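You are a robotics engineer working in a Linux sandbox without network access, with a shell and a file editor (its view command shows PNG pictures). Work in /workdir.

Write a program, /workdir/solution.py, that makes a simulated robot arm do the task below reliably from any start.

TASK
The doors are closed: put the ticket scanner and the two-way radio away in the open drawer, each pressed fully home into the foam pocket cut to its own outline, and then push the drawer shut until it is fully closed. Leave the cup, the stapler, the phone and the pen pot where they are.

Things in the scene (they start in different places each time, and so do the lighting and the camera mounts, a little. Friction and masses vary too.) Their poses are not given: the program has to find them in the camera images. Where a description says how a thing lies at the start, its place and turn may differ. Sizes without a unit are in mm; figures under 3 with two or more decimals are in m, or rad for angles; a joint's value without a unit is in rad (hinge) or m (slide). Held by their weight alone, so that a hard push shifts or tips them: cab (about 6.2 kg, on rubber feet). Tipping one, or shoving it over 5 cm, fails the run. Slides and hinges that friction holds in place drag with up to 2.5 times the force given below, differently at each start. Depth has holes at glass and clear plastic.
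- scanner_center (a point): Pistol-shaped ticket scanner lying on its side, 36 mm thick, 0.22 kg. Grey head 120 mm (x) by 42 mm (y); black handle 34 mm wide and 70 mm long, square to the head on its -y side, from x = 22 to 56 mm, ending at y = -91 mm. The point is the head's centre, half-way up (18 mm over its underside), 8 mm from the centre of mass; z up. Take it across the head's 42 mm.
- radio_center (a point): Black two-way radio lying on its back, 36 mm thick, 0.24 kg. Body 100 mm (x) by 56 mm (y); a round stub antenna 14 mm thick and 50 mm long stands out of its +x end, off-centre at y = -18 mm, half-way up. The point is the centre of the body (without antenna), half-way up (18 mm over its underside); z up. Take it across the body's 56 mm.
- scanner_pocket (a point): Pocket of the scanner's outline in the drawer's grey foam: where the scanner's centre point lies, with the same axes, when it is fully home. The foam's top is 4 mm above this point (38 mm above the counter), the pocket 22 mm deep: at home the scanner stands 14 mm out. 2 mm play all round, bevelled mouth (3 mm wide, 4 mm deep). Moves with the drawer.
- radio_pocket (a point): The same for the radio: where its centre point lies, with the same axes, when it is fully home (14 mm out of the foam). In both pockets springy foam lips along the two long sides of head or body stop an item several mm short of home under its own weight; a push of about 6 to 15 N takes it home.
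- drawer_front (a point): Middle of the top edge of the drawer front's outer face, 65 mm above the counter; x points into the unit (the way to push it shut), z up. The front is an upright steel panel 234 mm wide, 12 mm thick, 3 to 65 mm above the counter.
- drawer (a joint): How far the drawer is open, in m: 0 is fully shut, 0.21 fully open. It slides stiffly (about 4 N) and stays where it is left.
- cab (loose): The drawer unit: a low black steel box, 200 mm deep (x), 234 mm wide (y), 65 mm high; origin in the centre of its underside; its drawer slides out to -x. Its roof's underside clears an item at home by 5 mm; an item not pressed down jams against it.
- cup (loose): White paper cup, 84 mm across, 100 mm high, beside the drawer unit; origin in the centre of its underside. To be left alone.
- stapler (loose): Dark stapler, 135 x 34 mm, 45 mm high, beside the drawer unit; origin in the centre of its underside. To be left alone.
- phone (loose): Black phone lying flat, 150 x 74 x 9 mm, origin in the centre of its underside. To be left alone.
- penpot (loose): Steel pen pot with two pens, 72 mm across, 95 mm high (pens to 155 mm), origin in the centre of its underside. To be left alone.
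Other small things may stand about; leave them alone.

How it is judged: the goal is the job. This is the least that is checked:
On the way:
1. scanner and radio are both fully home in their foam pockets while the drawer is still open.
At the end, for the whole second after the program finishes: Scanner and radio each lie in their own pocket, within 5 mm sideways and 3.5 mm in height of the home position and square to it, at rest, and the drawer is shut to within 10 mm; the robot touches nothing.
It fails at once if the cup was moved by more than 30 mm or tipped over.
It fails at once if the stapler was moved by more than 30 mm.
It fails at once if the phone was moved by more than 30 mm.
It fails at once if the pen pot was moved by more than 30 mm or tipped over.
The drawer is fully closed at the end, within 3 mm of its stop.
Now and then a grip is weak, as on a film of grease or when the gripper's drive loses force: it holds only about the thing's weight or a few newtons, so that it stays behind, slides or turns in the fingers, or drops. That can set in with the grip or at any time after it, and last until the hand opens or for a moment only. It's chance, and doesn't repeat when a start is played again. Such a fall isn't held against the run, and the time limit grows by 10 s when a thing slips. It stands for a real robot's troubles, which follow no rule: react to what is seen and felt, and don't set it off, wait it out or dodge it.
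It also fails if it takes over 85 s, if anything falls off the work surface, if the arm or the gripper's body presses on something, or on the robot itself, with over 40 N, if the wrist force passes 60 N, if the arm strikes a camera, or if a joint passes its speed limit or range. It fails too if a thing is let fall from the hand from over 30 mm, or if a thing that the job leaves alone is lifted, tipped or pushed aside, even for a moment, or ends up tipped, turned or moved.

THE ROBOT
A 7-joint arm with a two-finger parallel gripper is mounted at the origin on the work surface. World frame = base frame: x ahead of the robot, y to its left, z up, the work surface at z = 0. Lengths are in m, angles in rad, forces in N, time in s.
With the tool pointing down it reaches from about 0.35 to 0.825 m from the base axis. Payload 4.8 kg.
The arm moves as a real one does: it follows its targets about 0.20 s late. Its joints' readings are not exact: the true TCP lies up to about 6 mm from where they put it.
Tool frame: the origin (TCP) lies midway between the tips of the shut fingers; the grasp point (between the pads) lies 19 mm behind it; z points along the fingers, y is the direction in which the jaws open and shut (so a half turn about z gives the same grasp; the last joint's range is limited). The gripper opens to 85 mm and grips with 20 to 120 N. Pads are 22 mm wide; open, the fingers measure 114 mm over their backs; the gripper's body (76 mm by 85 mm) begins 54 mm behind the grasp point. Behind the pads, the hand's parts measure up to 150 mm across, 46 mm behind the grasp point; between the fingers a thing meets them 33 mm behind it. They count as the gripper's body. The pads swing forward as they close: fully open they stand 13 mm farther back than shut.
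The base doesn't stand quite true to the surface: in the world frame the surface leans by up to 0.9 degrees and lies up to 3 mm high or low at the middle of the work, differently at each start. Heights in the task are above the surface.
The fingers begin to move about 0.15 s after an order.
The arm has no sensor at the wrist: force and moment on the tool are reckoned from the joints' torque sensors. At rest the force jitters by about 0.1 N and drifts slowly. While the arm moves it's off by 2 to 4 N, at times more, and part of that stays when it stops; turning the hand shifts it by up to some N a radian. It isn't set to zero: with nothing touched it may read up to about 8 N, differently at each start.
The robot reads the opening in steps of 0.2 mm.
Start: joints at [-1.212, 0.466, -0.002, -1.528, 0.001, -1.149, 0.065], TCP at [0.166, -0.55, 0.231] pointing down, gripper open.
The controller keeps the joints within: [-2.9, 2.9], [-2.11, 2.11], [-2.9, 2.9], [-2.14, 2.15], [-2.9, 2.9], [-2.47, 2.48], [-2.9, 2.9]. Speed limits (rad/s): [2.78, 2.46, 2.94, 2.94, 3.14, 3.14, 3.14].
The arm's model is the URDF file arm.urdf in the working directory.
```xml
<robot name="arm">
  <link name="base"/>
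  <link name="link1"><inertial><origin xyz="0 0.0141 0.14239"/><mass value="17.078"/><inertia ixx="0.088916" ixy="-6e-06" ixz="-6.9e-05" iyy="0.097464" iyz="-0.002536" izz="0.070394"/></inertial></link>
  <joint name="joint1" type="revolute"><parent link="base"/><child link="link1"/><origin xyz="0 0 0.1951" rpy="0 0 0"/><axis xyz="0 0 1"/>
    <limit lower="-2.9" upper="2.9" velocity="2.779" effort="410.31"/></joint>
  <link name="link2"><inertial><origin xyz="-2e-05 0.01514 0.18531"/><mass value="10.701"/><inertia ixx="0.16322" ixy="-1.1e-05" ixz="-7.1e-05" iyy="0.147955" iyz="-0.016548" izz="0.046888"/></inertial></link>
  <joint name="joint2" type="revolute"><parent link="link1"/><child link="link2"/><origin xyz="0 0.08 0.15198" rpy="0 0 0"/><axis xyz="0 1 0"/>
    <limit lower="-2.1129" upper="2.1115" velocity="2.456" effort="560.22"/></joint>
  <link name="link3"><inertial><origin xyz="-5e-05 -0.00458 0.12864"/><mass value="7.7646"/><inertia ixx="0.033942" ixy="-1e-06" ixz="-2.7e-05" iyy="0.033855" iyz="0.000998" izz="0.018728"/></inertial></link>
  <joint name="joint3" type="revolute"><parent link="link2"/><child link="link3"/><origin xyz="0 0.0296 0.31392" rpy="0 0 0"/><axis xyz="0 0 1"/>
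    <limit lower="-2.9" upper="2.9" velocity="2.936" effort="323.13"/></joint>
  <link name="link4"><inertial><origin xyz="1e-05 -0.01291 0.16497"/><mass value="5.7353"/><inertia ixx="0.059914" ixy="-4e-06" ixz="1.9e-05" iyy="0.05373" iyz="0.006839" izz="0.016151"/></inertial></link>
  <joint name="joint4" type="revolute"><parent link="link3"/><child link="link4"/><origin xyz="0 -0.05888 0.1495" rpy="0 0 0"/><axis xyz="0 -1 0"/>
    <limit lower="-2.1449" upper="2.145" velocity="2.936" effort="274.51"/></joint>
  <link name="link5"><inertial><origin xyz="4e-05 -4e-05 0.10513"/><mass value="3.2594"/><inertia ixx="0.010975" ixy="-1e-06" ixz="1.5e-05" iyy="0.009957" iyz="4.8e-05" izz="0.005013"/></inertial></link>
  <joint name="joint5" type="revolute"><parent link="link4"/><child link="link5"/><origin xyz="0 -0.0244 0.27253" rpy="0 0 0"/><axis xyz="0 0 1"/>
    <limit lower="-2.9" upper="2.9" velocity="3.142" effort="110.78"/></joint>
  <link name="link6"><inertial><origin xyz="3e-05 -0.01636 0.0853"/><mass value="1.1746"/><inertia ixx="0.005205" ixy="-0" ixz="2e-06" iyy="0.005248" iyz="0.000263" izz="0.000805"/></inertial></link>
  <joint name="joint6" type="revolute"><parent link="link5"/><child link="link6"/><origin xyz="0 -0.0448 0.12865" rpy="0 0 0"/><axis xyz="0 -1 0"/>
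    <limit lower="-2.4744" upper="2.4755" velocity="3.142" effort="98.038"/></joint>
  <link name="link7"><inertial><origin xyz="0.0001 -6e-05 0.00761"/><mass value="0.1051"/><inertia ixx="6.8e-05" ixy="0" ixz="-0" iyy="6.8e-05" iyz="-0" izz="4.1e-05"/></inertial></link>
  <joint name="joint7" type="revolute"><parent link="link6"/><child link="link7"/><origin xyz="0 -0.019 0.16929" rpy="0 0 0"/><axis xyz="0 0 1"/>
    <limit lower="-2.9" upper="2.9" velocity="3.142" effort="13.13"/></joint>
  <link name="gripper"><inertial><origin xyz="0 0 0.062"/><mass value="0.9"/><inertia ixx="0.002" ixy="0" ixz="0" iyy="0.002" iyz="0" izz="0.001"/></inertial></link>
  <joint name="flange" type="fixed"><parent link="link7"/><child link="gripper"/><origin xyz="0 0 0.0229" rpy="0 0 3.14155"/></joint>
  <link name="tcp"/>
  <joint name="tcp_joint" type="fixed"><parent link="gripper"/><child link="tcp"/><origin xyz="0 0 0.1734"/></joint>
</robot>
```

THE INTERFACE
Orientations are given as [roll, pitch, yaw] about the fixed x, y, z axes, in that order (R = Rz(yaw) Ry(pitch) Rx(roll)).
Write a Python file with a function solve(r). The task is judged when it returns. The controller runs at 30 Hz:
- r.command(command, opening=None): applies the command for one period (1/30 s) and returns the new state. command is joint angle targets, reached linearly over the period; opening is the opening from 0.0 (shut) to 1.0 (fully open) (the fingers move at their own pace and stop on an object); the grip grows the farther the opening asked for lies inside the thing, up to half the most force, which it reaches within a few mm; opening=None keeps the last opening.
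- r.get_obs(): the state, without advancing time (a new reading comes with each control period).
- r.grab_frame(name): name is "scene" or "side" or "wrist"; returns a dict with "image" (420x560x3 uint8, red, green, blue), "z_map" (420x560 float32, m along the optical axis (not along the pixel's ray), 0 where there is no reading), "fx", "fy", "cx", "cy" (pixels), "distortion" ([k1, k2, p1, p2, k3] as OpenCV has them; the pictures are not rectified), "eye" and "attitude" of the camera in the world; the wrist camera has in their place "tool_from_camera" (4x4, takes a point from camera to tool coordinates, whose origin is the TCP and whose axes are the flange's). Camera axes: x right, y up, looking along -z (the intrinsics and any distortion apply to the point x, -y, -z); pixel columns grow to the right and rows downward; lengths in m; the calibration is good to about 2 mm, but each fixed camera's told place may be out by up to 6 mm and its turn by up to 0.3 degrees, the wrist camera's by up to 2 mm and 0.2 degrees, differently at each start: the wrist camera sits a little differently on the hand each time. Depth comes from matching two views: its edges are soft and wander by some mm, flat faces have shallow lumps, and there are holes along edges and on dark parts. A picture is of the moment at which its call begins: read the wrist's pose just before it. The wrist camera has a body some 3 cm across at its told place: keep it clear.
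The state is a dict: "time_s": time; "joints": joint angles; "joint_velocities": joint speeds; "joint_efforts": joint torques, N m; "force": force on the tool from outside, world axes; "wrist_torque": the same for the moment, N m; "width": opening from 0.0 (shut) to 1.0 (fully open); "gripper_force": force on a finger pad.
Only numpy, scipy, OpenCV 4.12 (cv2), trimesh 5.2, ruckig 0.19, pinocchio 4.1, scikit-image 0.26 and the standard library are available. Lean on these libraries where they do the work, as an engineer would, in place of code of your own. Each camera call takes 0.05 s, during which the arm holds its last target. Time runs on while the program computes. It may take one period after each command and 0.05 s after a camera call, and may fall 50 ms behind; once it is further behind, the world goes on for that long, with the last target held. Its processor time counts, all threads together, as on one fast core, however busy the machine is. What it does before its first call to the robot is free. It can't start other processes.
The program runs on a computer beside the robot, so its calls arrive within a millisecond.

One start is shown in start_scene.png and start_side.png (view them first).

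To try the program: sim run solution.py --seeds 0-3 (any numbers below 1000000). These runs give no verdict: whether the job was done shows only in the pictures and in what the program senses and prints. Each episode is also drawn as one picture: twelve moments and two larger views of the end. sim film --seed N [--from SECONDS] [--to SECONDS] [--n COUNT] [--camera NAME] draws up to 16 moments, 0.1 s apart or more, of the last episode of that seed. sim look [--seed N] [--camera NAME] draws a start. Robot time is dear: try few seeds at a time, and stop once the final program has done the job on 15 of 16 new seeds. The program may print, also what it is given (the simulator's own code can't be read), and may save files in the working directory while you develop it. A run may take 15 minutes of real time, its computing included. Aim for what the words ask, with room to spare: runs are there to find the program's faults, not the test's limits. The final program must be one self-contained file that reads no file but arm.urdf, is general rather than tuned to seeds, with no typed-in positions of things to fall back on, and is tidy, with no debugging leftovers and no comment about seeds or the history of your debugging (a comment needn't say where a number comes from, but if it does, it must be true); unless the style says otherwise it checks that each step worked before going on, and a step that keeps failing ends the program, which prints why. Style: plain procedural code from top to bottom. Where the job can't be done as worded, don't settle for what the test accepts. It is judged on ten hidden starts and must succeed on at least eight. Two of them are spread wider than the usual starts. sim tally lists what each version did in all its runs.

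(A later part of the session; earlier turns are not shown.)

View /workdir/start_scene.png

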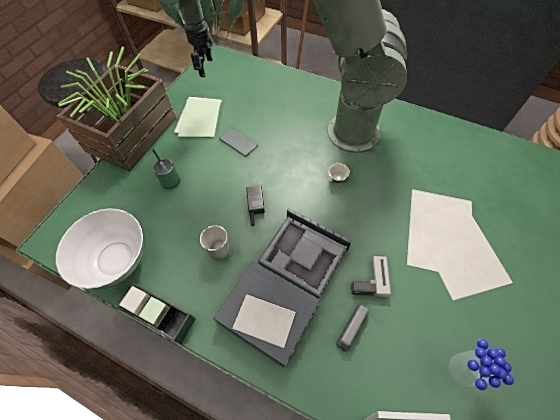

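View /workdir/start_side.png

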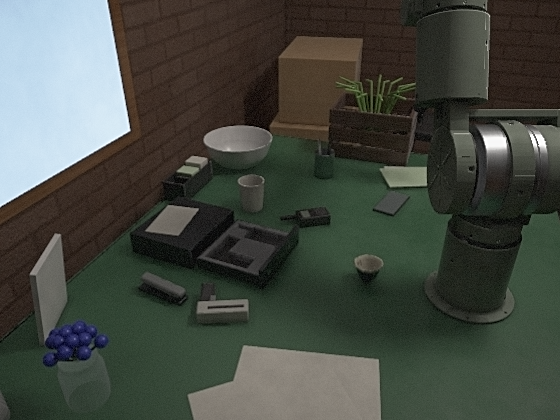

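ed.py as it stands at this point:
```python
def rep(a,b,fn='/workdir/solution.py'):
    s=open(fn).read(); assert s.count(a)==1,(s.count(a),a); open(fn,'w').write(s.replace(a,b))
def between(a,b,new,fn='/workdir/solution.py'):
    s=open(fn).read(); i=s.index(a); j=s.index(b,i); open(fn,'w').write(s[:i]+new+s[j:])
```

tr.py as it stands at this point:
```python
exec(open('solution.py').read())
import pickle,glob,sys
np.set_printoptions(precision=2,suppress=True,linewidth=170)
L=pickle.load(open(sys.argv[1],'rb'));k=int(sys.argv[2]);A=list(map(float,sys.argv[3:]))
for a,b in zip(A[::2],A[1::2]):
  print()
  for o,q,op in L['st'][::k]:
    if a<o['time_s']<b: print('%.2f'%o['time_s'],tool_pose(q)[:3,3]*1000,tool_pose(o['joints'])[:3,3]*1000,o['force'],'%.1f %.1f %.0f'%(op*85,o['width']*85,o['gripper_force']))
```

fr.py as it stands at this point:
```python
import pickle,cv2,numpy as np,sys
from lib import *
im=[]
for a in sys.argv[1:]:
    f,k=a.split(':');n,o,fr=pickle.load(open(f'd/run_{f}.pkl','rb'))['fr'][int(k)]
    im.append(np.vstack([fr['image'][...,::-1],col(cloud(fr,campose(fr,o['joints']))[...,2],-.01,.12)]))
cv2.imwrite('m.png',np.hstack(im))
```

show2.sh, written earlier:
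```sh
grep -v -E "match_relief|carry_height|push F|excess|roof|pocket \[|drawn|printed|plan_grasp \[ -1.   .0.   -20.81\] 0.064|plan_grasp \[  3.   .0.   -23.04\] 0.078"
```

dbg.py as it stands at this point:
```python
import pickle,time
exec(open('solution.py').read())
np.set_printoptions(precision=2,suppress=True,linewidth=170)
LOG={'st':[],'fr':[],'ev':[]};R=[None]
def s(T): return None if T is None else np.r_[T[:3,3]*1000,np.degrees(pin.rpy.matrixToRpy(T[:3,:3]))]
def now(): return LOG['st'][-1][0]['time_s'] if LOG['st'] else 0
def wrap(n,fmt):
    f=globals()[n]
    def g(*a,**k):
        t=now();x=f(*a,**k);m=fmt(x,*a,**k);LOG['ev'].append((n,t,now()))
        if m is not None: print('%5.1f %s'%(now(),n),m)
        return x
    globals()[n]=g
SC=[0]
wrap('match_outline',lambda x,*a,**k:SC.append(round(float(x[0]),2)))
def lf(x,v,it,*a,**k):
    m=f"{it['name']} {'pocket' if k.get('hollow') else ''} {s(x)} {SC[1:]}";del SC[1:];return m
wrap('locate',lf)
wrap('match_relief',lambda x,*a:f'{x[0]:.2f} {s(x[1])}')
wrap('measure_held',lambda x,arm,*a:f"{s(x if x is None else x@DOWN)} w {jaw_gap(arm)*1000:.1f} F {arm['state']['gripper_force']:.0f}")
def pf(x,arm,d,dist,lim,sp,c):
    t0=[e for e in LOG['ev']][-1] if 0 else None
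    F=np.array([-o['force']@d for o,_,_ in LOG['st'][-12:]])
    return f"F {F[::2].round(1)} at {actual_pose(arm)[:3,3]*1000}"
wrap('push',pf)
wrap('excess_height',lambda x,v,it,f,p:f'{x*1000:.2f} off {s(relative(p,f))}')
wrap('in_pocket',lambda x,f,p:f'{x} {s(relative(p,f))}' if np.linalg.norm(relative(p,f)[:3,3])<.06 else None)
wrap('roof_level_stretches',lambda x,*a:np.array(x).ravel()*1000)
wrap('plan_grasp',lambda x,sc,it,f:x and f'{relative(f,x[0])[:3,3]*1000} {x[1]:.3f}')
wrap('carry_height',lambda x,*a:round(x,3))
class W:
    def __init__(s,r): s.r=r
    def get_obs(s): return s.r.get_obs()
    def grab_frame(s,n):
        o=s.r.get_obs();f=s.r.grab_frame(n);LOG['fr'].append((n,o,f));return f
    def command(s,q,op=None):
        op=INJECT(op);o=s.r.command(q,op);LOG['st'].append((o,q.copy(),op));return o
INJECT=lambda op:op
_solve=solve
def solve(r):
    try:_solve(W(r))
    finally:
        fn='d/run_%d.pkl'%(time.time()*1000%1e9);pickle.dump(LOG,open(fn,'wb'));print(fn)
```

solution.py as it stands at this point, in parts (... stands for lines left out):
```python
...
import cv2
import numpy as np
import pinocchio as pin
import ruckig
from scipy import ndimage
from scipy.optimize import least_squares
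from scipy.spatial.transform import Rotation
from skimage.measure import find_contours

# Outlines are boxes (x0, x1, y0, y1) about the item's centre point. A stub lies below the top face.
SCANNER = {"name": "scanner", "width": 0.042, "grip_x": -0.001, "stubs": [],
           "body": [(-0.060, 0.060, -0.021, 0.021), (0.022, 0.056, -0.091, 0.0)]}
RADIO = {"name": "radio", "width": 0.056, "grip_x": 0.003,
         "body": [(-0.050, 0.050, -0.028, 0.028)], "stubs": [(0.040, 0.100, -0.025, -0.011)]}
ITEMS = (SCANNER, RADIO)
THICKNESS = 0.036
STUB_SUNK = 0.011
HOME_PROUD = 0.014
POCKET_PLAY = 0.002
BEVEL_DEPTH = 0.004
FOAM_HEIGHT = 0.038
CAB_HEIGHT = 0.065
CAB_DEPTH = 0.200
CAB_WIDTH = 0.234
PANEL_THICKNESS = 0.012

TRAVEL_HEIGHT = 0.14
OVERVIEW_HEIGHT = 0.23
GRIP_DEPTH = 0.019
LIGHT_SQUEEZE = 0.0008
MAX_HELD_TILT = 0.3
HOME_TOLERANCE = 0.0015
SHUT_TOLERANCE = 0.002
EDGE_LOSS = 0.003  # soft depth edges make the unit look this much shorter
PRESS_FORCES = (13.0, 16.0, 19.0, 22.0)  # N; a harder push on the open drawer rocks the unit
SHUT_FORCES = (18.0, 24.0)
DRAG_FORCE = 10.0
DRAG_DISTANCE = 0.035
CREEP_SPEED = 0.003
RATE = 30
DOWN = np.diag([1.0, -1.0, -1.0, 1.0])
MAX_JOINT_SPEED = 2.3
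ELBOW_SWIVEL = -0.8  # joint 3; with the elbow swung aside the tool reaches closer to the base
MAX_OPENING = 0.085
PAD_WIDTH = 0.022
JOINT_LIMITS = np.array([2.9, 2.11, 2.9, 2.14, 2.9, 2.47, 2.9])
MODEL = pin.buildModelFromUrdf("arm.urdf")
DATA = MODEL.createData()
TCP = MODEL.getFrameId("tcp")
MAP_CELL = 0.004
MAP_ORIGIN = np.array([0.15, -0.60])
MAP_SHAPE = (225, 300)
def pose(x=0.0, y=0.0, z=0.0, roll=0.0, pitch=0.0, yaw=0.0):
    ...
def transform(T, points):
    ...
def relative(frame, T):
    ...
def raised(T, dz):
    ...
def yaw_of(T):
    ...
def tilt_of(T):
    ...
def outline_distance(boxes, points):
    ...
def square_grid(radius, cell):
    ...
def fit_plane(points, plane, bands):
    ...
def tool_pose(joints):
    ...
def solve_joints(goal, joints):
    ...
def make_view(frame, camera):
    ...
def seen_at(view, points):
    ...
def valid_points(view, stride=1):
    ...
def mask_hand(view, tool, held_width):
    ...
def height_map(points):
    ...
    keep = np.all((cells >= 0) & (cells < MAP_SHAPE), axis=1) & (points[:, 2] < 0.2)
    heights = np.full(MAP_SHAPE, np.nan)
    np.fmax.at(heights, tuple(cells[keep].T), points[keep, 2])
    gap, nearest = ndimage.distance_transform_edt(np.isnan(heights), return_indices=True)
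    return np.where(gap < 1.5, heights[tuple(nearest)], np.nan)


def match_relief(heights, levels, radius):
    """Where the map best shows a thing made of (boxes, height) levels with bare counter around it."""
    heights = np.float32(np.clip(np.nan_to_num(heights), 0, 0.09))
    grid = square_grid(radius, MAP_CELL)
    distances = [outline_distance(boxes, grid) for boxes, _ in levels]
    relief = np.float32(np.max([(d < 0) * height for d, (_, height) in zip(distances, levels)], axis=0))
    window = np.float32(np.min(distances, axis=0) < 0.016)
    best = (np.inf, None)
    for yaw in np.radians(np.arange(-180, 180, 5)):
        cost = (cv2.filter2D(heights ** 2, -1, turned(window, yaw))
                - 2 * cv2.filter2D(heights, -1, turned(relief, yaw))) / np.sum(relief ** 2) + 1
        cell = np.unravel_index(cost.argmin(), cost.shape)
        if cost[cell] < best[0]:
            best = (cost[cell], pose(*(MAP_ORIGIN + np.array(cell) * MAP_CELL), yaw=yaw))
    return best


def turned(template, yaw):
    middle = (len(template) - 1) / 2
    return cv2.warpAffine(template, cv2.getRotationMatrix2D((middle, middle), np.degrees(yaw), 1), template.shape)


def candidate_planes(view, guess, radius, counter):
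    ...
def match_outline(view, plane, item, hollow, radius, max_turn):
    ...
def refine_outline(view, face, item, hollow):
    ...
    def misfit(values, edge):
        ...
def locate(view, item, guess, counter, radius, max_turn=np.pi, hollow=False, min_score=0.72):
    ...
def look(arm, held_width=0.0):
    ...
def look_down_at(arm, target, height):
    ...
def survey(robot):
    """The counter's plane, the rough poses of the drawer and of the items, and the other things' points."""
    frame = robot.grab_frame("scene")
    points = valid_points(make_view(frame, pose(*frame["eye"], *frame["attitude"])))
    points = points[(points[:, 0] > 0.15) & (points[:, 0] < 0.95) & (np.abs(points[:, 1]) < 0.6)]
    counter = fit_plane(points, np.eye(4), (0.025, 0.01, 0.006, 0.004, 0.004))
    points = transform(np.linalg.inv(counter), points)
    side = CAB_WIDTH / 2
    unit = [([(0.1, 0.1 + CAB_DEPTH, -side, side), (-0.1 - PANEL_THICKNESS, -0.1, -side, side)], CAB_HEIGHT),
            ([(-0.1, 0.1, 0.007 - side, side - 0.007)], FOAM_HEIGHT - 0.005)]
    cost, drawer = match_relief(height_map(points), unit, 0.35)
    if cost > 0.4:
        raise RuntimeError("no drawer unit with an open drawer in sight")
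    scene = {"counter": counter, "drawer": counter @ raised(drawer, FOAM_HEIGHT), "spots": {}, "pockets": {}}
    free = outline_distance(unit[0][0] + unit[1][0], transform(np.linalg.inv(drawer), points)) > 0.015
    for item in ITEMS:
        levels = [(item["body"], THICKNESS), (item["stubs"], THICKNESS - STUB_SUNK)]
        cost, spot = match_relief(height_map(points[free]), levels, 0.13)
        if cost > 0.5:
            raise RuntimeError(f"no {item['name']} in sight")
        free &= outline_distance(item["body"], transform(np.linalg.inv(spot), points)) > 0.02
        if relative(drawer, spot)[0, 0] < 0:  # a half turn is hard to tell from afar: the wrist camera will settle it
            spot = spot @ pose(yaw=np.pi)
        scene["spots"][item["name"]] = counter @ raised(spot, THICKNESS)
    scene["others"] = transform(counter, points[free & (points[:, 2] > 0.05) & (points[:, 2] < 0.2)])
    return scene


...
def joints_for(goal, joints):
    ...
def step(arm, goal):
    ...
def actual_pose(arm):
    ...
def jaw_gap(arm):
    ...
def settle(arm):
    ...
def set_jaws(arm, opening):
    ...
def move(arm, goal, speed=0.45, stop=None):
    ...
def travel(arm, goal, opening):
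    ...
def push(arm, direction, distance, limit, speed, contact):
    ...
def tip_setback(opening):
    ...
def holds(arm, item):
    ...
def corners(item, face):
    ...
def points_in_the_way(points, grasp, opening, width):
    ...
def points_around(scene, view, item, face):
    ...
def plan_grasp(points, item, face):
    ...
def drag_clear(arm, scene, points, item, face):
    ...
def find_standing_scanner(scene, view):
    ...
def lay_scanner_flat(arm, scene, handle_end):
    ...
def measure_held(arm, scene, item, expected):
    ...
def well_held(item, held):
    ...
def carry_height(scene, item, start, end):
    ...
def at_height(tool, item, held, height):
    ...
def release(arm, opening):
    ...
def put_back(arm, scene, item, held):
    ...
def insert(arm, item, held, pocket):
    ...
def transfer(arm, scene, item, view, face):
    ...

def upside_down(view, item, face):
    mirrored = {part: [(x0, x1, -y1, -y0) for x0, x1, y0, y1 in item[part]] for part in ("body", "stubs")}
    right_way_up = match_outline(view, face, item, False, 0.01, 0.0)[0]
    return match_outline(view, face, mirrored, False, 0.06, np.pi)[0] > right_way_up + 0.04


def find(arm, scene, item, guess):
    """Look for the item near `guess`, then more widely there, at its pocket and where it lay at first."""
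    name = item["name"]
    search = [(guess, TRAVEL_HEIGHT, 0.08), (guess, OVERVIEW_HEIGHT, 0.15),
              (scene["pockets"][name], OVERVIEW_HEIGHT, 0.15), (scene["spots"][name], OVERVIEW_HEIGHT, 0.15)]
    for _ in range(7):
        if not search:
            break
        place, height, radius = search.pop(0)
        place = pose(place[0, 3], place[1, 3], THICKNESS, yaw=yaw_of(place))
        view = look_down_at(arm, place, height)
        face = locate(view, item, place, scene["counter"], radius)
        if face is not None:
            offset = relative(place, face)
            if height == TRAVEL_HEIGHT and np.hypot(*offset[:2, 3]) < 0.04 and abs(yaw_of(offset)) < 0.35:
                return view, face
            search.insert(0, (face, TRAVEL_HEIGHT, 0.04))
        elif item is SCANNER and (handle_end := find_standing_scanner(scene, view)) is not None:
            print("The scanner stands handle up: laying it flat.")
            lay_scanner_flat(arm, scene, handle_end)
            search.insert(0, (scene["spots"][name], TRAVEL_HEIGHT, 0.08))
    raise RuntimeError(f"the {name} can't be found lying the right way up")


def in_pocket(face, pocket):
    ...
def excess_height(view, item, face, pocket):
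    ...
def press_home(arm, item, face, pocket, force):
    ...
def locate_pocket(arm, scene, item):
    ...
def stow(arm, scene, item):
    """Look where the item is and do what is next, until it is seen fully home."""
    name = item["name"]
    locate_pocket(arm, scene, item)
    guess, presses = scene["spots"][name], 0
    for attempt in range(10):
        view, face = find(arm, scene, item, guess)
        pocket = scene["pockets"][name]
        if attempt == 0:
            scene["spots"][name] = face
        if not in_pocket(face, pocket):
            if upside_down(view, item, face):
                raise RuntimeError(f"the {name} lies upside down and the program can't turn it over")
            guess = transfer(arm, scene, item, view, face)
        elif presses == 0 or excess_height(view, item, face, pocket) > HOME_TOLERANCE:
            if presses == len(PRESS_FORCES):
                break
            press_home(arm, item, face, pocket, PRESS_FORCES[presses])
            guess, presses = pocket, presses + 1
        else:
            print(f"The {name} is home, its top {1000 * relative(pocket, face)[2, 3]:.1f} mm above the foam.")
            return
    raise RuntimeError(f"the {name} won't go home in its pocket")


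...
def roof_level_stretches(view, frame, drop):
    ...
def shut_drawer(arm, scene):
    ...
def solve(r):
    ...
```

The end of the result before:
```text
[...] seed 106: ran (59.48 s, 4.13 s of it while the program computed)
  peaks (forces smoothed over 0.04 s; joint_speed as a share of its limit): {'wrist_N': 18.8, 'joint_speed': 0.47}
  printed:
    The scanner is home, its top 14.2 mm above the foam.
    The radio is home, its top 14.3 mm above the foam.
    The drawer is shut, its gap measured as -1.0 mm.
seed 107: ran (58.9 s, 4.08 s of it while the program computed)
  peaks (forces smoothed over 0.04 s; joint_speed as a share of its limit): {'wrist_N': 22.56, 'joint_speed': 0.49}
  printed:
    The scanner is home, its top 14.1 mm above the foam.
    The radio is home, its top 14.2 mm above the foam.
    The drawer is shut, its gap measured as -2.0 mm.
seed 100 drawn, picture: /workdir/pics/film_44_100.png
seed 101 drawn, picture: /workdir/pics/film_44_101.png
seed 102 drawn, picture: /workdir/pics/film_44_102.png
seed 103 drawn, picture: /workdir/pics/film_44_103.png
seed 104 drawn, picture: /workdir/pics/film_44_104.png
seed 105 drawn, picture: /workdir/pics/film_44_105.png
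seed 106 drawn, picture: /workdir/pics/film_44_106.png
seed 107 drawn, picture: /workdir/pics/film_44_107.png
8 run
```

```bash
cd /workdir; python - <<'E'
from ed import *
rep('''def match_relief(heights, levels, radius):
    """Where the map best shows a thing made of (boxes, height) levels with bare counter around it."""''','''def match_relief(heights, levels, radius):
    """Up to three places, best first, where the map shows a thing made of (boxes, height) levels on bare counter."""''')
between('    best = (np.inf, None)\n    for yaw in np.radians(np.arange(-180','def turned','''    yaws = np.radians(np.arange(-180, 180, 5))
    costs = np.array([cv2.filter2D(heights ** 2, -1, turned(window, yaw))
                      - 2 * cv2.filter2D(heights, -1, turned(relief, yaw)) for yaw in yaws]) / np.sum(relief ** 2) + 1
    cells = peak_local_max(-costs.min(axis=0), min_distance=20, threshold_abs=-0.5, exclude_border=False, num_peaks=3)
    return [pose(*MAP_ORIGIN + np.array([i, j]) * MAP_CELL, yaw=yaws[costs[:, i, j].argmin()]) for i, j in cells]


''')
rep("from skimage.measure","from skimage.feature import peak_local_max\nfrom skimage.measure")
between('    cost, drawer = match_relief','# ------','''    matches = match_relief(height_map(points), unit, 0.35)
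    if not matches:
        raise RuntimeError("no drawer unit with an open drawer in sight")
    drawer = matches[0]
    points = points[outline_distance(unit[0][0] + unit[1][0], transform(np.linalg.inv(drawer), points)) > 0.015]
    candidates = {}
    for item in ITEMS:
        levels = [(item["body"], THICKNESS), (item["stubs"], THICKNESS - STUB_SUNK)]
        # A half turn is hard to tell from afar: the first close look is taken with the lesser turn of the wrist.
        candidates[item["name"]] = [spot @ pose(yaw=np.pi * (relative(drawer, spot)[0, 0] < 0))
                                    for spot in match_relief(height_map(points), levels, 0.13)]
    return {"counter": counter, "drawer": counter @ raised(drawer, FOAM_HEIGHT), "candidates": candidates,
            "others": transform(counter, points[(points[:, 2] > 0.05) & (points[:, 2] < 0.2)]),
            "spots": {}, "pockets": {}}


''')
rep("the rough poses of the drawer and of the items, and the other things' points.","the drawer's rough pose, likely places of the items and the points of taller things.")
between('def find(arm','        place, height, radius','''def find(arm, scene, item, guess):
    """Look for the item near `guess`, then more widely; without a guess, at the places the survey suggests."""
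    name = item["name"]
    if guess is None:
        search = [(place, TRAVEL_HEIGHT, 0.05) for place in scene["candidates"][name]]
    else:
        wider = [(place, OVERVIEW_HEIGHT, 0.15) for place in (guess, scene["pockets"][name], scene["spots"][name])]
        search = [(guess, TRAVEL_HEIGHT, 0.08)] + wider
    for _ in range(7):
        if not search:
            break
''')
rep("elif item is SCANNER and (handle_end := find_standing_scanner(scene, view)) is not None:","elif guess is not None and item is SCANNER and (handle_end := find_standing_scanner(scene, view)) is not None:")
rep('guess, presses = scene["spots"][name], 0','guess, presses = None, 0')
rep("for attempt in range(10):","for _ in range(10):")
rep('''        if attempt == 0:
            scene["spots"][name] = face
''','''        scene["spots"].setdefault(name, face)
''')
rep("SHUT_TOLERANCE = 0.002","SHUT_TOLERANCE = 0.0025")
rep("wrap('match_relief',lambda x,*a:f'{x[0]:.2f} {s(x[1])}')\n","",'/workdir/dbg.py')
E
cat > t8.py <<'E'
exec(open('solution.py').read())
import pickle,glob
seen=set()
for fn in sorted(glob.glob('d/run*')):
  L=pickle.load(open(fn,'rb'));k=round(L['fr'][0][2]['eye'][0],6)
  if k in seen: continue
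  seen.add(k)
  class R:
    def grab_frame(s,n): return L['fr'][0][2]
  sc=survey(R());print(np.round(sc['drawer'][:2,3],2),*[' '.join('(%.2f %.2f)'%tuple(c[:2,3]) for c in v)+' |' for v in sc['candidates'].values()])
E
python t8.py; awk 'length>120' solution.py
cat > inj3.py <<'E'
exec(open('dbg.py').read())
_s=survey
def survey(r):
    sc=_s(r)
    for k,v in sc['candidates'].items(): v[:]=v[1:]+v[:1]
    return sc
E
sim run inj3.py --seeds 6,15 | sh show2.sh | grep -v -E "measure|in_pocket"
```

```text
[0.53 0.1 ] (0.45 -0.15) (0.39 0.36) (0.90 -0.60) | (0.40 0.35) (0.45 -0.15) (0.61 0.36) |
[0.57 0.04] (0.45 -0.19) (0.51 0.31) (0.70 0.28) | (0.51 0.30) (0.47 -0.23) (0.71 0.27) |
[ 0.56 -0.06] (0.49 0.22) (0.43 -0.28) (0.70 0.17) | (0.43 -0.28) (0.50 0.22) (0.71 0.17) |
[ 0.54 -0.04] (0.44 0.21) (0.43 -0.29) (0.65 -0.29) | (0.43 -0.30) (0.66 -0.29) (0.44 0.21) |
[0.55 0.12] (0.47 0.37) (0.90 -0.60) (0.46 -0.12) | (0.46 -0.12) (0.47 0.36) (0.93 -0.60) |
[ 0.52 -0.15] (0.44 -0.41) (0.63 -0.37) (0.42 0.11) | (0.42 0.11) (0.64 -0.38) (0.44 -0.41) |
[ 0.57 -0.04] (0.45 -0.29) (0.49 0.24) (0.67 -0.28) | (0.49 0.23) (0.68 -0.29) (0.93 -0.60) |
[ 0.57 -0.05] (0.45 0.19) (0.49 -0.31) (0.93 -0.57) | (0.50 -0.32) (0.70 -0.29) (0.46 0.15) |
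[0.55 0.09] (0.43 -0.16) (0.49 0.33) (0.63 -0.15) | (0.49 0.34) (0.64 -0.16) (0.47 -0.18) |
[ 0.55 -0.05] (0.49 0.22) (0.46 -0.30) (0.63 -0.30) | (0.46 -0.30) (0.65 -0.31) (0.50 0.22) |
[ 0.54 -0.1 ] (0.46 0.18) (0.43 -0.33) (0.67 0.14) | (0.45 -0.33) (0.47 0.17) (0.68 0.14) |
[ 0.55 -0.07] (0.51 0.19) (0.43 -0.31) (0.62 -0.32) | (0.43 -0.30) (0.63 -0.32) (0.50 0.18) |
[0.55 0.03] (0.49 -0.23) (0.44 0.27) (0.63 0.28) | (0.44 0.28) (0.53 -0.25) (0.64 0.28) |
[0.55 0.03] (0.46 -0.23) (0.47 0.30) (0.62 -0.22) | (0.47 0.30) (0.63 -0.23) (0.50 -0.24) |
[ 0.55 -0.01] (0.47 0.26) (0.44 -0.24) (0.62 -0.26) | (0.45 -0.24) (0.48 0.26) (0.63 -0.26) |
[ 0.55 -0.11] (0.46 -0.36) (0.44 0.17) (0.64 -0.35) | (0.44 0.17) (0.65 -0.36) (0.45 -0.36) |
[0.54 0.08] (0.39 -0.16) (0.49 0.35) (0.61 -0.17) | (0.48 0.35) (0.62 -0.17) (0.40 -0.16) |
[ 0.54 -0.01] (0.41 -0.26) (0.45 0.26) (0.93 -0.57) | (0.45 0.25) (0.45 -0.27) (0.22 0.02) |
[0.56 0.07] (0.45 -0.15) (0.51 0.35) (0.63 -0.16) | (0.51 0.35) (0.63 -0.17) (0.46 -0.16) |
[0.54 0.09] (0.45 -0.16) (0.42 0.33) (0.64 -0.16) | (0.42 0.33) (0.65 -0.16) (0.49 -0.17) |
[0.55 0.13] (0.51 0.40) (0.43 -0.12) (0.63 -0.12) | (0.43 -0.11) (0.64 -0.12) (0.50 0.39) |
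[0.58 0.12] (0.46 -0.12) (0.53 0.38) (0.66 -0.13) | (0.54 0.37) (0.49 -0.14) (0.67 -0.14) |
[0.53 0.07] (0.44 0.34) (0.44 -0.18) (0.22 -0.01) | (0.45 -0.18) (0.45 0.34) (0.65 0.31) |
[ 0.5  -0.13] (0.41 -0.37) (0.41 0.14) (0.59 0.13) | (0.42 0.14) (0.59 0.12) (0.42 -0.38) |
seed 6: ran (34.97 s, 3.28 s of it while the program computed)
  peaks (forces smoothed over 0.04 s; joint_speed as a share of its limit): {'wrist_N': 15.26, 'joint_speed': 0.48}
      6.9 locate scanner  None [0.52, 0.3, 0.27]
      9.7 locate scanner  None [0.43]
     12.1 locate scanner  [ 449.61 -294.19   40.01   -0.33    0.48   16.72] [0.97]
     12.1 plan_grasp [ -1.    -0.   -20.81] 0.064
     16.4 locate scanner  [ 449.13 -295.79  119.49   -0.53    0.65   17.01] [0.98, 0.88, 0.63]
     18.7 locate scanner  [581.83  35.67 119.83  -0.1    0.04  -1.5 ] [0.62]
     24.5 locate scanner  [585.69  37.51  61.42   0.28   5.99  -1.47] [0.47, 0.98]
     30.2 locate scanner  [585.08  37.68  55.35  -0.09   0.08  -1.45] [0.48, 0.98]
    The scanner is home, its top 14.4 mm above the foam.
     33.4 locate radio  None [0.32]
    Stopped: the arm can't reach [ 0.93 -0.61  0.14] with the hand turned as needed.
    d/run_219130237.pkl
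seed 15: ran (77.63 s, 5.27 s of it while the program computed)
  peaks (forces smoothed over 0.04 s; joint_speed as a share of its limit): {'wrist_N': 42.5, 'joint_speed': 0.52}
      6.6 locate scanner  None [0.52, 0.33, 0.28, 0.37]
      8.6 locate scanner  None [0.43, 0.17, 0.32]
     11.2 locate scanner  [480.89 261.81  36.8    0.89  -0.42 -11.54] [0.96]
     11.2 plan_grasp [ -1.     0.   -20.81] 0.064
     15.8 locate scanner  [481.01 262.55 106.88   0.82  -0.26 -11.41] [0.99, 0.88, 0.62]
     17.6 locate scanner  [580.73  55.04 107.17   0.43  -0.43  -7.3 ] [0.63]
     22.9 locate scanner  [584.67  54.69  57.     0.64   5.83  -7.05] [0.47, 0.98]
     27.9 locate scanner  [583.97  54.74  50.65   0.46  -0.37  -7.03] [0.47, 0.99]
    The scanner is home, its top 14.1 mm above the foam.
     31.4 locate radio  None []
     33.9 locate radio  None [0.33, 0.16, 0.34]
     36.0 locate radio  [ 457.88 -248.83   31.02    0.31   -0.41   -2.  ] [0.95]
     36.0 plan_grasp [  3.     0.   -23.04] 0.078
     40.4 locate radio  [ 457.37 -247.74  106.68    0.39   -0.41   -1.62] [0.95, 0.88, 0.53]
     42.6 locate radio  [525.16 -70.81 106.8    0.46  -0.51  -7.56] [0.54]
     47.5 locate radio  [525.06 -70.72  55.83   0.18  -0.47  -7.41] [0.25, 0.96]
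     53.6 locate radio  [524.98 -70.95  49.21   0.6   -0.58  -7.01] [0.27, 0.98]
    The radio is home, its top 14.3 mm above the foam.
     55.3 locate scanner  [585.2   54.5   50.35   0.34  -0.43  -7.85] [0.45, 0.97]
     55.3 locate radio  [526.8  -69.73  48.52   0.58  -0.54  -7.38] [0.18, 0.98]
    Stopped: the drawer won't shut fully.
    d/run_219181837.pkl
2 run
```

```bash
cd /workdir; python - <<'E'
exec(open('solution.py').read())
import pickle
L=pickle.load(open('d/run_219181837.pkl','rb'))
print([e for e in L['ev'] if e[0]=='push'])
F=np.array([np.linalg.norm(o['force']) for o,_,_ in L['st']]);print(F.max(),L['st'][F.argmax()][0]['time_s'])
E
python tr.py d/run_219181837.pkl 5 57 77; python fr.py 219181837:-3 219181837:-2 219181837:-1
```

View /workdir/m.png

```text
[('push', 18.4417, 20.1417), ('push', 24.3, 26.3), ('push', 43.475, 45.2417), ('push', 49.0917, 51.2583), ('push', 57.6, 58.6), ('push', 64.6167, 72.9167)]
45.715129056829035 73.3833

57.13 [429.96   4.85  71.41] [432.72   8.8  109.84] [-2.18  0.5   1.01] 0.0 0.0 0
57.30 [429.96   4.85  46.35] [431.11   7.75  77.9 ] [-2.06 -0.47  1.56] 0.0 0.0 0
57.47 [429.96   4.85  35.71] [429.15   6.12  50.29] [-1.91  0.89  0.57] 0.0 0.0 0
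57.63 [429.96   4.85  34.68] [428.27   4.9   36.36] [-1.62 -0.68  2.53] 0.0 0.0 0
57.80 [429.96   4.85  34.68] [429.62   4.95  34.89] [-1.62 -1.54  2.48] 0.0 0.0 0
57.97 [430.23   4.81  34.68] [429.94   4.82  34.78] [-1.58 -1.74  2.03] 0.0 0.0 0
58.13 [432.43   4.53  34.7 ] [429.97   4.56  34.76] [-1.46 -1.7   1.88] 0.0 0.0 0
58.30 [436.84   3.95  34.73] [429.98   3.6   34.77] [-2.32 -1.78  0.84] 0.0 0.0 0
58.47 [443.45   3.1   34.79] [434.94   3.64  35.9 ] [-5.26 -0.54  1.19] 0.0 0.0 0
58.63 [442.02   3.28  34.77] [442.99   4.45  35.86] [-11.19  -1.42   8.29] 0.0 -0.0 4
58.80 [439.87   3.56  34.76] [444.58   3.57  34.5 ] [-1.85 -1.96  0.54] 0.0 0.0 0
58.97 [433.01   4.45  34.7 ] [443.52   3.23  34.35] [-1.79 -1.44  0.78] 0.0 0.0 0
59.13 [427.74   5.13  34.66] [434.4    2.42  33.64] [ 0.01 -0.96  1.58] 0.0 0.0 0
59.30 [427.15   5.21  34.68] [428.26   4.22  35.14] [ 0.38 -1.14  0.39] 0.0 0.0 0
59.47 [427.15   5.21  41.25] [427.69   4.87  35.82] [ 1.2  -1.21  0.59] 0.0 0.0 0
59.63 [427.15   5.21  69.87] [427.46   3.73  39.49] [-1.93 -0.57  1.31] 0.0 0.0 0
59.80 [427.15   5.21 108.68] [425.16   1.96  62.24] [-3.73  0.1  -0.83] 0.0 0.0 0
59.97 [427.15   5.21 135.  ] [422.03   3.34  98.93] [-0.63 -1.4   0.18] 0.0 0.0 0
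60.13 [427.15   5.21 140.  ] [424.94   5.47 129.92] [-3.2   0.97  2.52] 0.0 0.0 0
60.30 [428.89   4.99 140.47] [426.3    5.7  139.61] [-1.79  0.55  1.19] 85.0 0.0 0
60.47 [446.19   2.74 145.14] [427.73   5.67 139.73] [-2.5  -1.3   0.25] 85.0 20.7 0
60.63 [487.68  -2.65 156.36] [442.63   5.27 144.35] [-3.05 -0.33 -0.49] 85.0 45.5 0
60.80 [549.4  -10.66 173.04] [479.37  -0.85 155.66] [-1.38 -0.65  0.21] 85.0 69.7 0
60.97 [615.96 -19.3  191.02] [536.9   -9.34 171.12] [-3.47 -0.78  1.15] 85.0 84.9 0
61.13 [680.81 -27.72 208.55] [602.54 -18.47 187.21] [-1.25  0.15  0.27] 85.0 84.9 0
61.30 [730.14 -34.12 221.88] [667.56 -27.23 203.5 ] [-1.91 -0.79  0.87] 85.0 84.9 0
61.47 [755.28 -37.38 228.68] [720.08 -34.69 215.13] [-0.34 -0.63  3.42] 85.0 84.9 0
61.63 [760.17 -38.02 230.  ] [749.43 -39.22 220.11] [-0.95 -0.49  2.37] 85.0 84.9 0
61.80 [760.18 -38.02 230.  ] [758.06 -39.65 222.87] [-1.97 -0.59 -0.45] 85.0 84.9 0
61.97 [760.18 -38.02 230.  ] [758.35 -37.88 225.25] [-2.14 -1.01 -0.08] 85.0 84.9 0
62.13 [760.18 -38.02 230.  ] [759.59 -37.53 229.3 ] [-2.67 -0.39  1.33] 85.0 84.9 0
62.35 [759.55 -37.94 229.72] [760.1  -38.13 230.75] [-1.41  0.48  2.01] 0.0 84.9 0
62.52 [748.36 -36.49 224.8 ] [760.08 -38.21 230.92] [-0.84  0.31  1.85] 0.0 70.6 0
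62.68 [716.69 -32.38 210.89] [752.74 -37.62 224.87] [-1.58 -0.82  1.44] 0.0 46.3 0
62.85 [667.11 -25.94 189.09] [725.77 -33.58 211.6 ] [-0.07 -0.41  2.91] 0.0 20.1 0
63.02 [614.5  -19.11 165.97] [681.21 -26.25 194.17] [-0.76 -0.06  0.77] 0.0 0.0 0
63.18 [575.73 -14.08 148.93] [629.82 -18.18 174.21] [-2.08 -0.89 -0.35] 0.0 0.0 0
63.35 [557.87 -11.76 141.08] [587.6  -13.08 157.2 ] [-1.75 -0.82  1.41] 0.0 0.0 0
63.52 [555.4  -11.44 140.  ] [564.57 -11.61 147.31] [-0.35 -0.5   1.12] 0.0 0.0 0
63.68 [555.4  -11.44 137.88] [558.63 -12.1  142.96] [-1.65 -0.04  0.82] 0.0 0.0 0
63.85 [555.4  -11.44 124.11] [557.82 -12.56 140.95] [-1.31 -0.84  2.84] 0.0 0.0 0
64.02 [555.4  -11.44  96.73] [557.98 -11.15 129.08] [-1.41 -0.92  3.74] 0.0 0.0 0
64.18 [555.4  -11.44  65.78] [556.35  -9.75 100.96] [-2.05 -1.02  1.79] 0.0 0.0 0
64.35 [555.4  -11.44  43.68] [553.97  -8.85  67.74] [-2.48 -0.8   2.77] 0.0 0.0 0
64.52 [555.4  -11.44  36.07] [552.69  -9.3   43.39] [-3.23 -0.42 -0.  ] 0.0 0.0 0
64.68 [555.4  -11.44  35.7 ] [553.92 -10.74  35.66] [-3.07  0.77  2.2 ] 0.0 0.0 0
64.85 [555.49 -11.45  35.7 ] [554.89 -10.88  35.48] [-6.75 -0.33  5.66] 0.0 -0.0 2
65.02 [557.26 -11.68  35.71] [554.97 -10.9   35.44] [-8.22  0.32  7.89] 0.0 -0.0 3
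65.18 [561.22 -12.19  35.75] [555.13 -11.38  35.42] [-3.89  3.55  8.14] 0.0 -0.0 3
65.35 [567.39 -12.99  35.8 ] [557.37 -13.11  36.  ] [-3.5  -1.29  1.51] 0.0 0.0 0
65.52 [575.77 -14.08  35.86] [567.18 -12.21  37.06] [-2.86  0.81  0.76] 0.0 0.0 0
65.68 [586.34 -15.45  35.95] [574.69 -12.42  35.27] [-12.08   1.32  22.86] 0.0 -0.0 10
65.85 [599.04 -17.1   36.05] [584.31 -13.68  35.26] [-12.71   3.11  15.42] 0.0 -0.0 7
66.02 [612.1  -18.8   36.16] [596.15 -15.21  35.31] [-12.04   4.65  14.59] 0.0 -0.0 7
66.18 [621.73 -20.05  36.24] [609.23 -16.87  35.25] [-10.72   5.88  18.63] 0.0 -0.0 9
66.35 [627.96 -20.86  36.29] [619.81 -18.22  35.21] [-10.49   3.91  20.47] 0.0 -0.0 10
66.52 [631.99 -21.38  36.32] [626.62 -19.07  35.25] [-12.22   3.04  16.57] 0.0 -0.0 8
66.68 [634.61 -21.72  36.34] [631.02 -19.62  35.28] [-11.15   2.63  13.25] 0.0 -0.0 7
66.85 [636.3  -21.94  36.36] [633.9  -19.98  35.29] [-10.5    3.37  12.51] 0.0 -0.0 6
67.02 [637.39 -22.08  36.37] [635.75 -20.22  35.3 ] [-10.31   3.62  11.89] 0.0 -0.0 6
67.18 [638.1  -22.17  36.37] [636.96 -20.37  35.31] [-10.33   3.33  11.03] 0.0 -0.0 5
67.35 [638.6  -22.24  36.38] [637.74 -20.46  35.32] [-11.75   3.83  10.66] 0.0 -0.0 5
67.52 [639.1  -22.3   36.38] [638.27 -20.53  35.32] [-11.8    4.16   9.87] 0.0 -0.0 5
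67.68 [639.59 -22.37  36.38] [638.76 -20.59  35.32] [-12.24   3.94   9.84] 0.0 -0.0 5
67.85 [640.09 -22.43  36.39] [639.26 -20.65  35.32] [-12.13   3.99  10.27] 0.0 -0.0 5
68.02 [640.59 -22.5   36.39] [639.79 -20.73  35.34] [-10.65   2.78   9.29] 0.0 -0.0 4
68.18 [641.08 -22.56  36.4 ] [640.54 -21.02  35.33] [-10.31   2.18   8.57] 0.0 -0.0 4
68.35 [641.58 -22.62  36.4 ] [640.83 -21.13  35.33] [-11.58   1.32   9.11] 0.0 -0.0 4
68.52 [642.07 -22.69  36.4 ] [641.17 -21.17  35.32] [-12.05   1.53  10.24] 0.0 -0.0 5
68.68 [642.57 -22.75  36.41] [641.66 -21.23  35.32] [-11.92   1.47  10.59] 0.0 -0.0 5
68.85 [643.07 -22.82  36.41] [642.16 -21.29  35.32] [-12.37   1.58  10.39] 0.0 -0.0 5
69.02 [643.56 -22.88  36.42] [642.66 -21.35  35.32] [-11.99   1.97  10.06] 0.0 -0.0 5
69.18 [644.06 -22.95  36.42] [643.15 -21.41  35.32] [-12.     2.4   11.05] 0.0 -0.0 5
69.35 [644.55 -23.01  36.42] [643.63 -21.49  35.32] [-11.09   1.99  11.19] 0.0 -0.0 5
69.52 [645.05 -23.07  36.43] [644.13 -21.54  35.32] [-10.93   1.69  10.38] 0.0 -0.0 5
69.68 [645.54 -23.14  36.43] [644.62 -21.61  35.31] [-10.93   1.51  10.55] 0.0 -0.0 5
69.85 [646.04 -23.2   36.44] [645.12 -21.66  35.31] [-11.35   1.78  10.53] 0.0 -0.0 4
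70.02 [646.54 -23.27  36.44] [645.61 -21.72  35.31] [-10.83   1.82  10.25] 0.0 -0.0 4
70.18 [647.03 -23.33  36.44] [646.1  -21.79  35.31] [-11.28   2.67   9.71] 0.0 -0.0 4
70.35 [647.53 -23.4   36.45] [646.95 -22.    35.34] [-8.19  1.08  6.82] 0.0 -0.0 3
70.52 [648.02 -23.46  36.45] [647.5  -22.14  35.33] [-8.   -0.18  7.48] 0.0 -0.0 3
70.68 [648.52 -23.53  36.46] [647.78 -22.2   35.32] [-10.1    0.9    8.27] 0.0 -0.0 4
70.85 [649.02 -23.59  36.46] [648.35 -22.31  35.33] [-8.96 -0.05  6.24] 0.0 -0.0 3
71.02 [649.51 -23.65  36.46] [648.82 -22.39  35.33] [-9.98  0.02  7.28] 0.0 -0.0 4
71.18 [650.01 -23.72  36.47] [649.3  -22.46  35.33] [-9.17 -0.52  6.88] 0.0 -0.0 4
71.35 [650.5  -23.78  36.47] [649.71 -22.51  35.31] [-11.38  -0.76   9.24] 0.0 -0.0 5
71.52 [651.   -23.85  36.48] [649.73 -22.49  35.29] [-14.9   -0.47  11.94] 0.0 -0.0 7
71.68 [651.49 -23.91  36.48] [649.75 -22.53  35.3 ] [-17.82   1.71  11.74] 0.0 -0.0 8
71.85 [651.99 -23.98  36.48] [649.76 -22.53  35.26] [-21.59   1.95  15.78] 0.0 -0.0 11
72.02 [652.19 -24.    36.49] [649.78 -22.52  35.25] [-24.79   2.66  17.79] 0.0 -0.0 13
72.18 [652.19 -24.    36.49] [649.79 -22.52  35.24] [-26.31   3.24  19.61] 0.0 -0.0 14
72.35 [652.19 -24.    36.49] [649.79 -22.52  35.24] [-26.35   3.03  19.1 ] 0.0 -0.0 14
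72.52 [652.19 -24.    36.49] [649.78 -22.52  35.23] [-26.37   3.12  18.96] 0.0 -0.0 14
72.68 [652.19 -24.    36.49] [649.79 -22.52  35.24] [-26.33   3.19  19.04] 0.0 -0.0 14
72.85 [652.19 -24.    36.49] [649.79 -22.52  35.24] [-26.36   3.05  19.08] 0.0 -0.0 14
73.02 [651.92 -23.97  36.48] [649.79 -22.51  35.24] [-26.49   3.19  19.03] 0.0 -0.0 14
73.18 [647.6  -23.41  36.45] [649.79 -22.51  35.24] [-26.44   3.12  19.06] 0.0 -0.0 14
73.35 [640.49 -22.48  36.39] [649.57 -22.71  35.09] [-4.76 12.56 33.34] 0.0 -0.0 17
73.52 [637.39 -22.08  36.37] [647.16 -22.63  35.14] [10.18 12.95 21.11] 0.0 -0.0 10
73.68 [637.31 -22.07  37.19] [641.98 -23.04  35.21] [ 7.59  6.22 15.94] 0.0 -0.0 7
73.85 [637.31 -22.07  51.75] [641.05 -23.31  35.36] [-1.42  0.52  2.9 ] 0.0 -0.0 1
74.02 [637.31 -22.07  86.93] [637.59 -25.4   44.17] [-2.82 -1.67 -1.73] 0.0 0.0 0
74.18 [637.31 -22.07 122.84] [634.18 -23.85  78.01] [ 1.04 -0.55 -1.63] 0.0 0.0 0
74.35 [637.31 -22.07 138.88] [636.63 -21.73 120.31] [-1.02  0.44  0.37] 0.0 0.0 0
74.52 [637.33 -22.07 140.01] [640.1  -20.39 141.27] [-0.65 -0.22 -0.61] 85.0 0.0 0
74.68 [641.62 -22.63 143.16] [637.5  -21.01 140.82] [-1.6  -1.37  1.48] 85.0 5.9 0
74.85 [661.38 -25.19 157.63] [640.2  -19.05 142.28] [-4.51 -1.6  -0.35] 85.0 30.6 0
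75.02 [695.63 -29.64 182.72] [657.49 -20.49 155.66] [-3.45 -0.3  -1.7 ] 85.0 55.3 0
75.18 [731.13 -34.25 208.72] [689.28 -24.55 179.22] [-1.65 -1.08  0.23] 85.0 78.6 0
75.35 [753.82 -37.19 225.34] [724.87 -30.32 203.99] [-1.52 -1.7   2.88] 85.0 84.9 0
75.52 [760.06 -38.   229.91] [749.58 -37.15 219.97] [-0.97 -2.38 -0.45] 85.0 84.9 0
75.68 [760.18 -38.02 230.  ] [758.67 -38.65 225.23] [-2.27 -0.12  0.73] 85.0 84.9 0
75.85 [760.18 -38.02 230.  ] [758.75 -37.69 226.58] [-3.52  0.63  1.15] 85.0 84.9 0
76.02 [760.18 -38.02 230.  ] [759.15 -37.53 227.13] [-3.61  0.89  0.88] 85.0 84.9 0
76.18 [760.18 -38.02 230.  ] [759.8  -37.87 228.91] [-3.35 -0.84  1.23] 85.0 84.9 0
```

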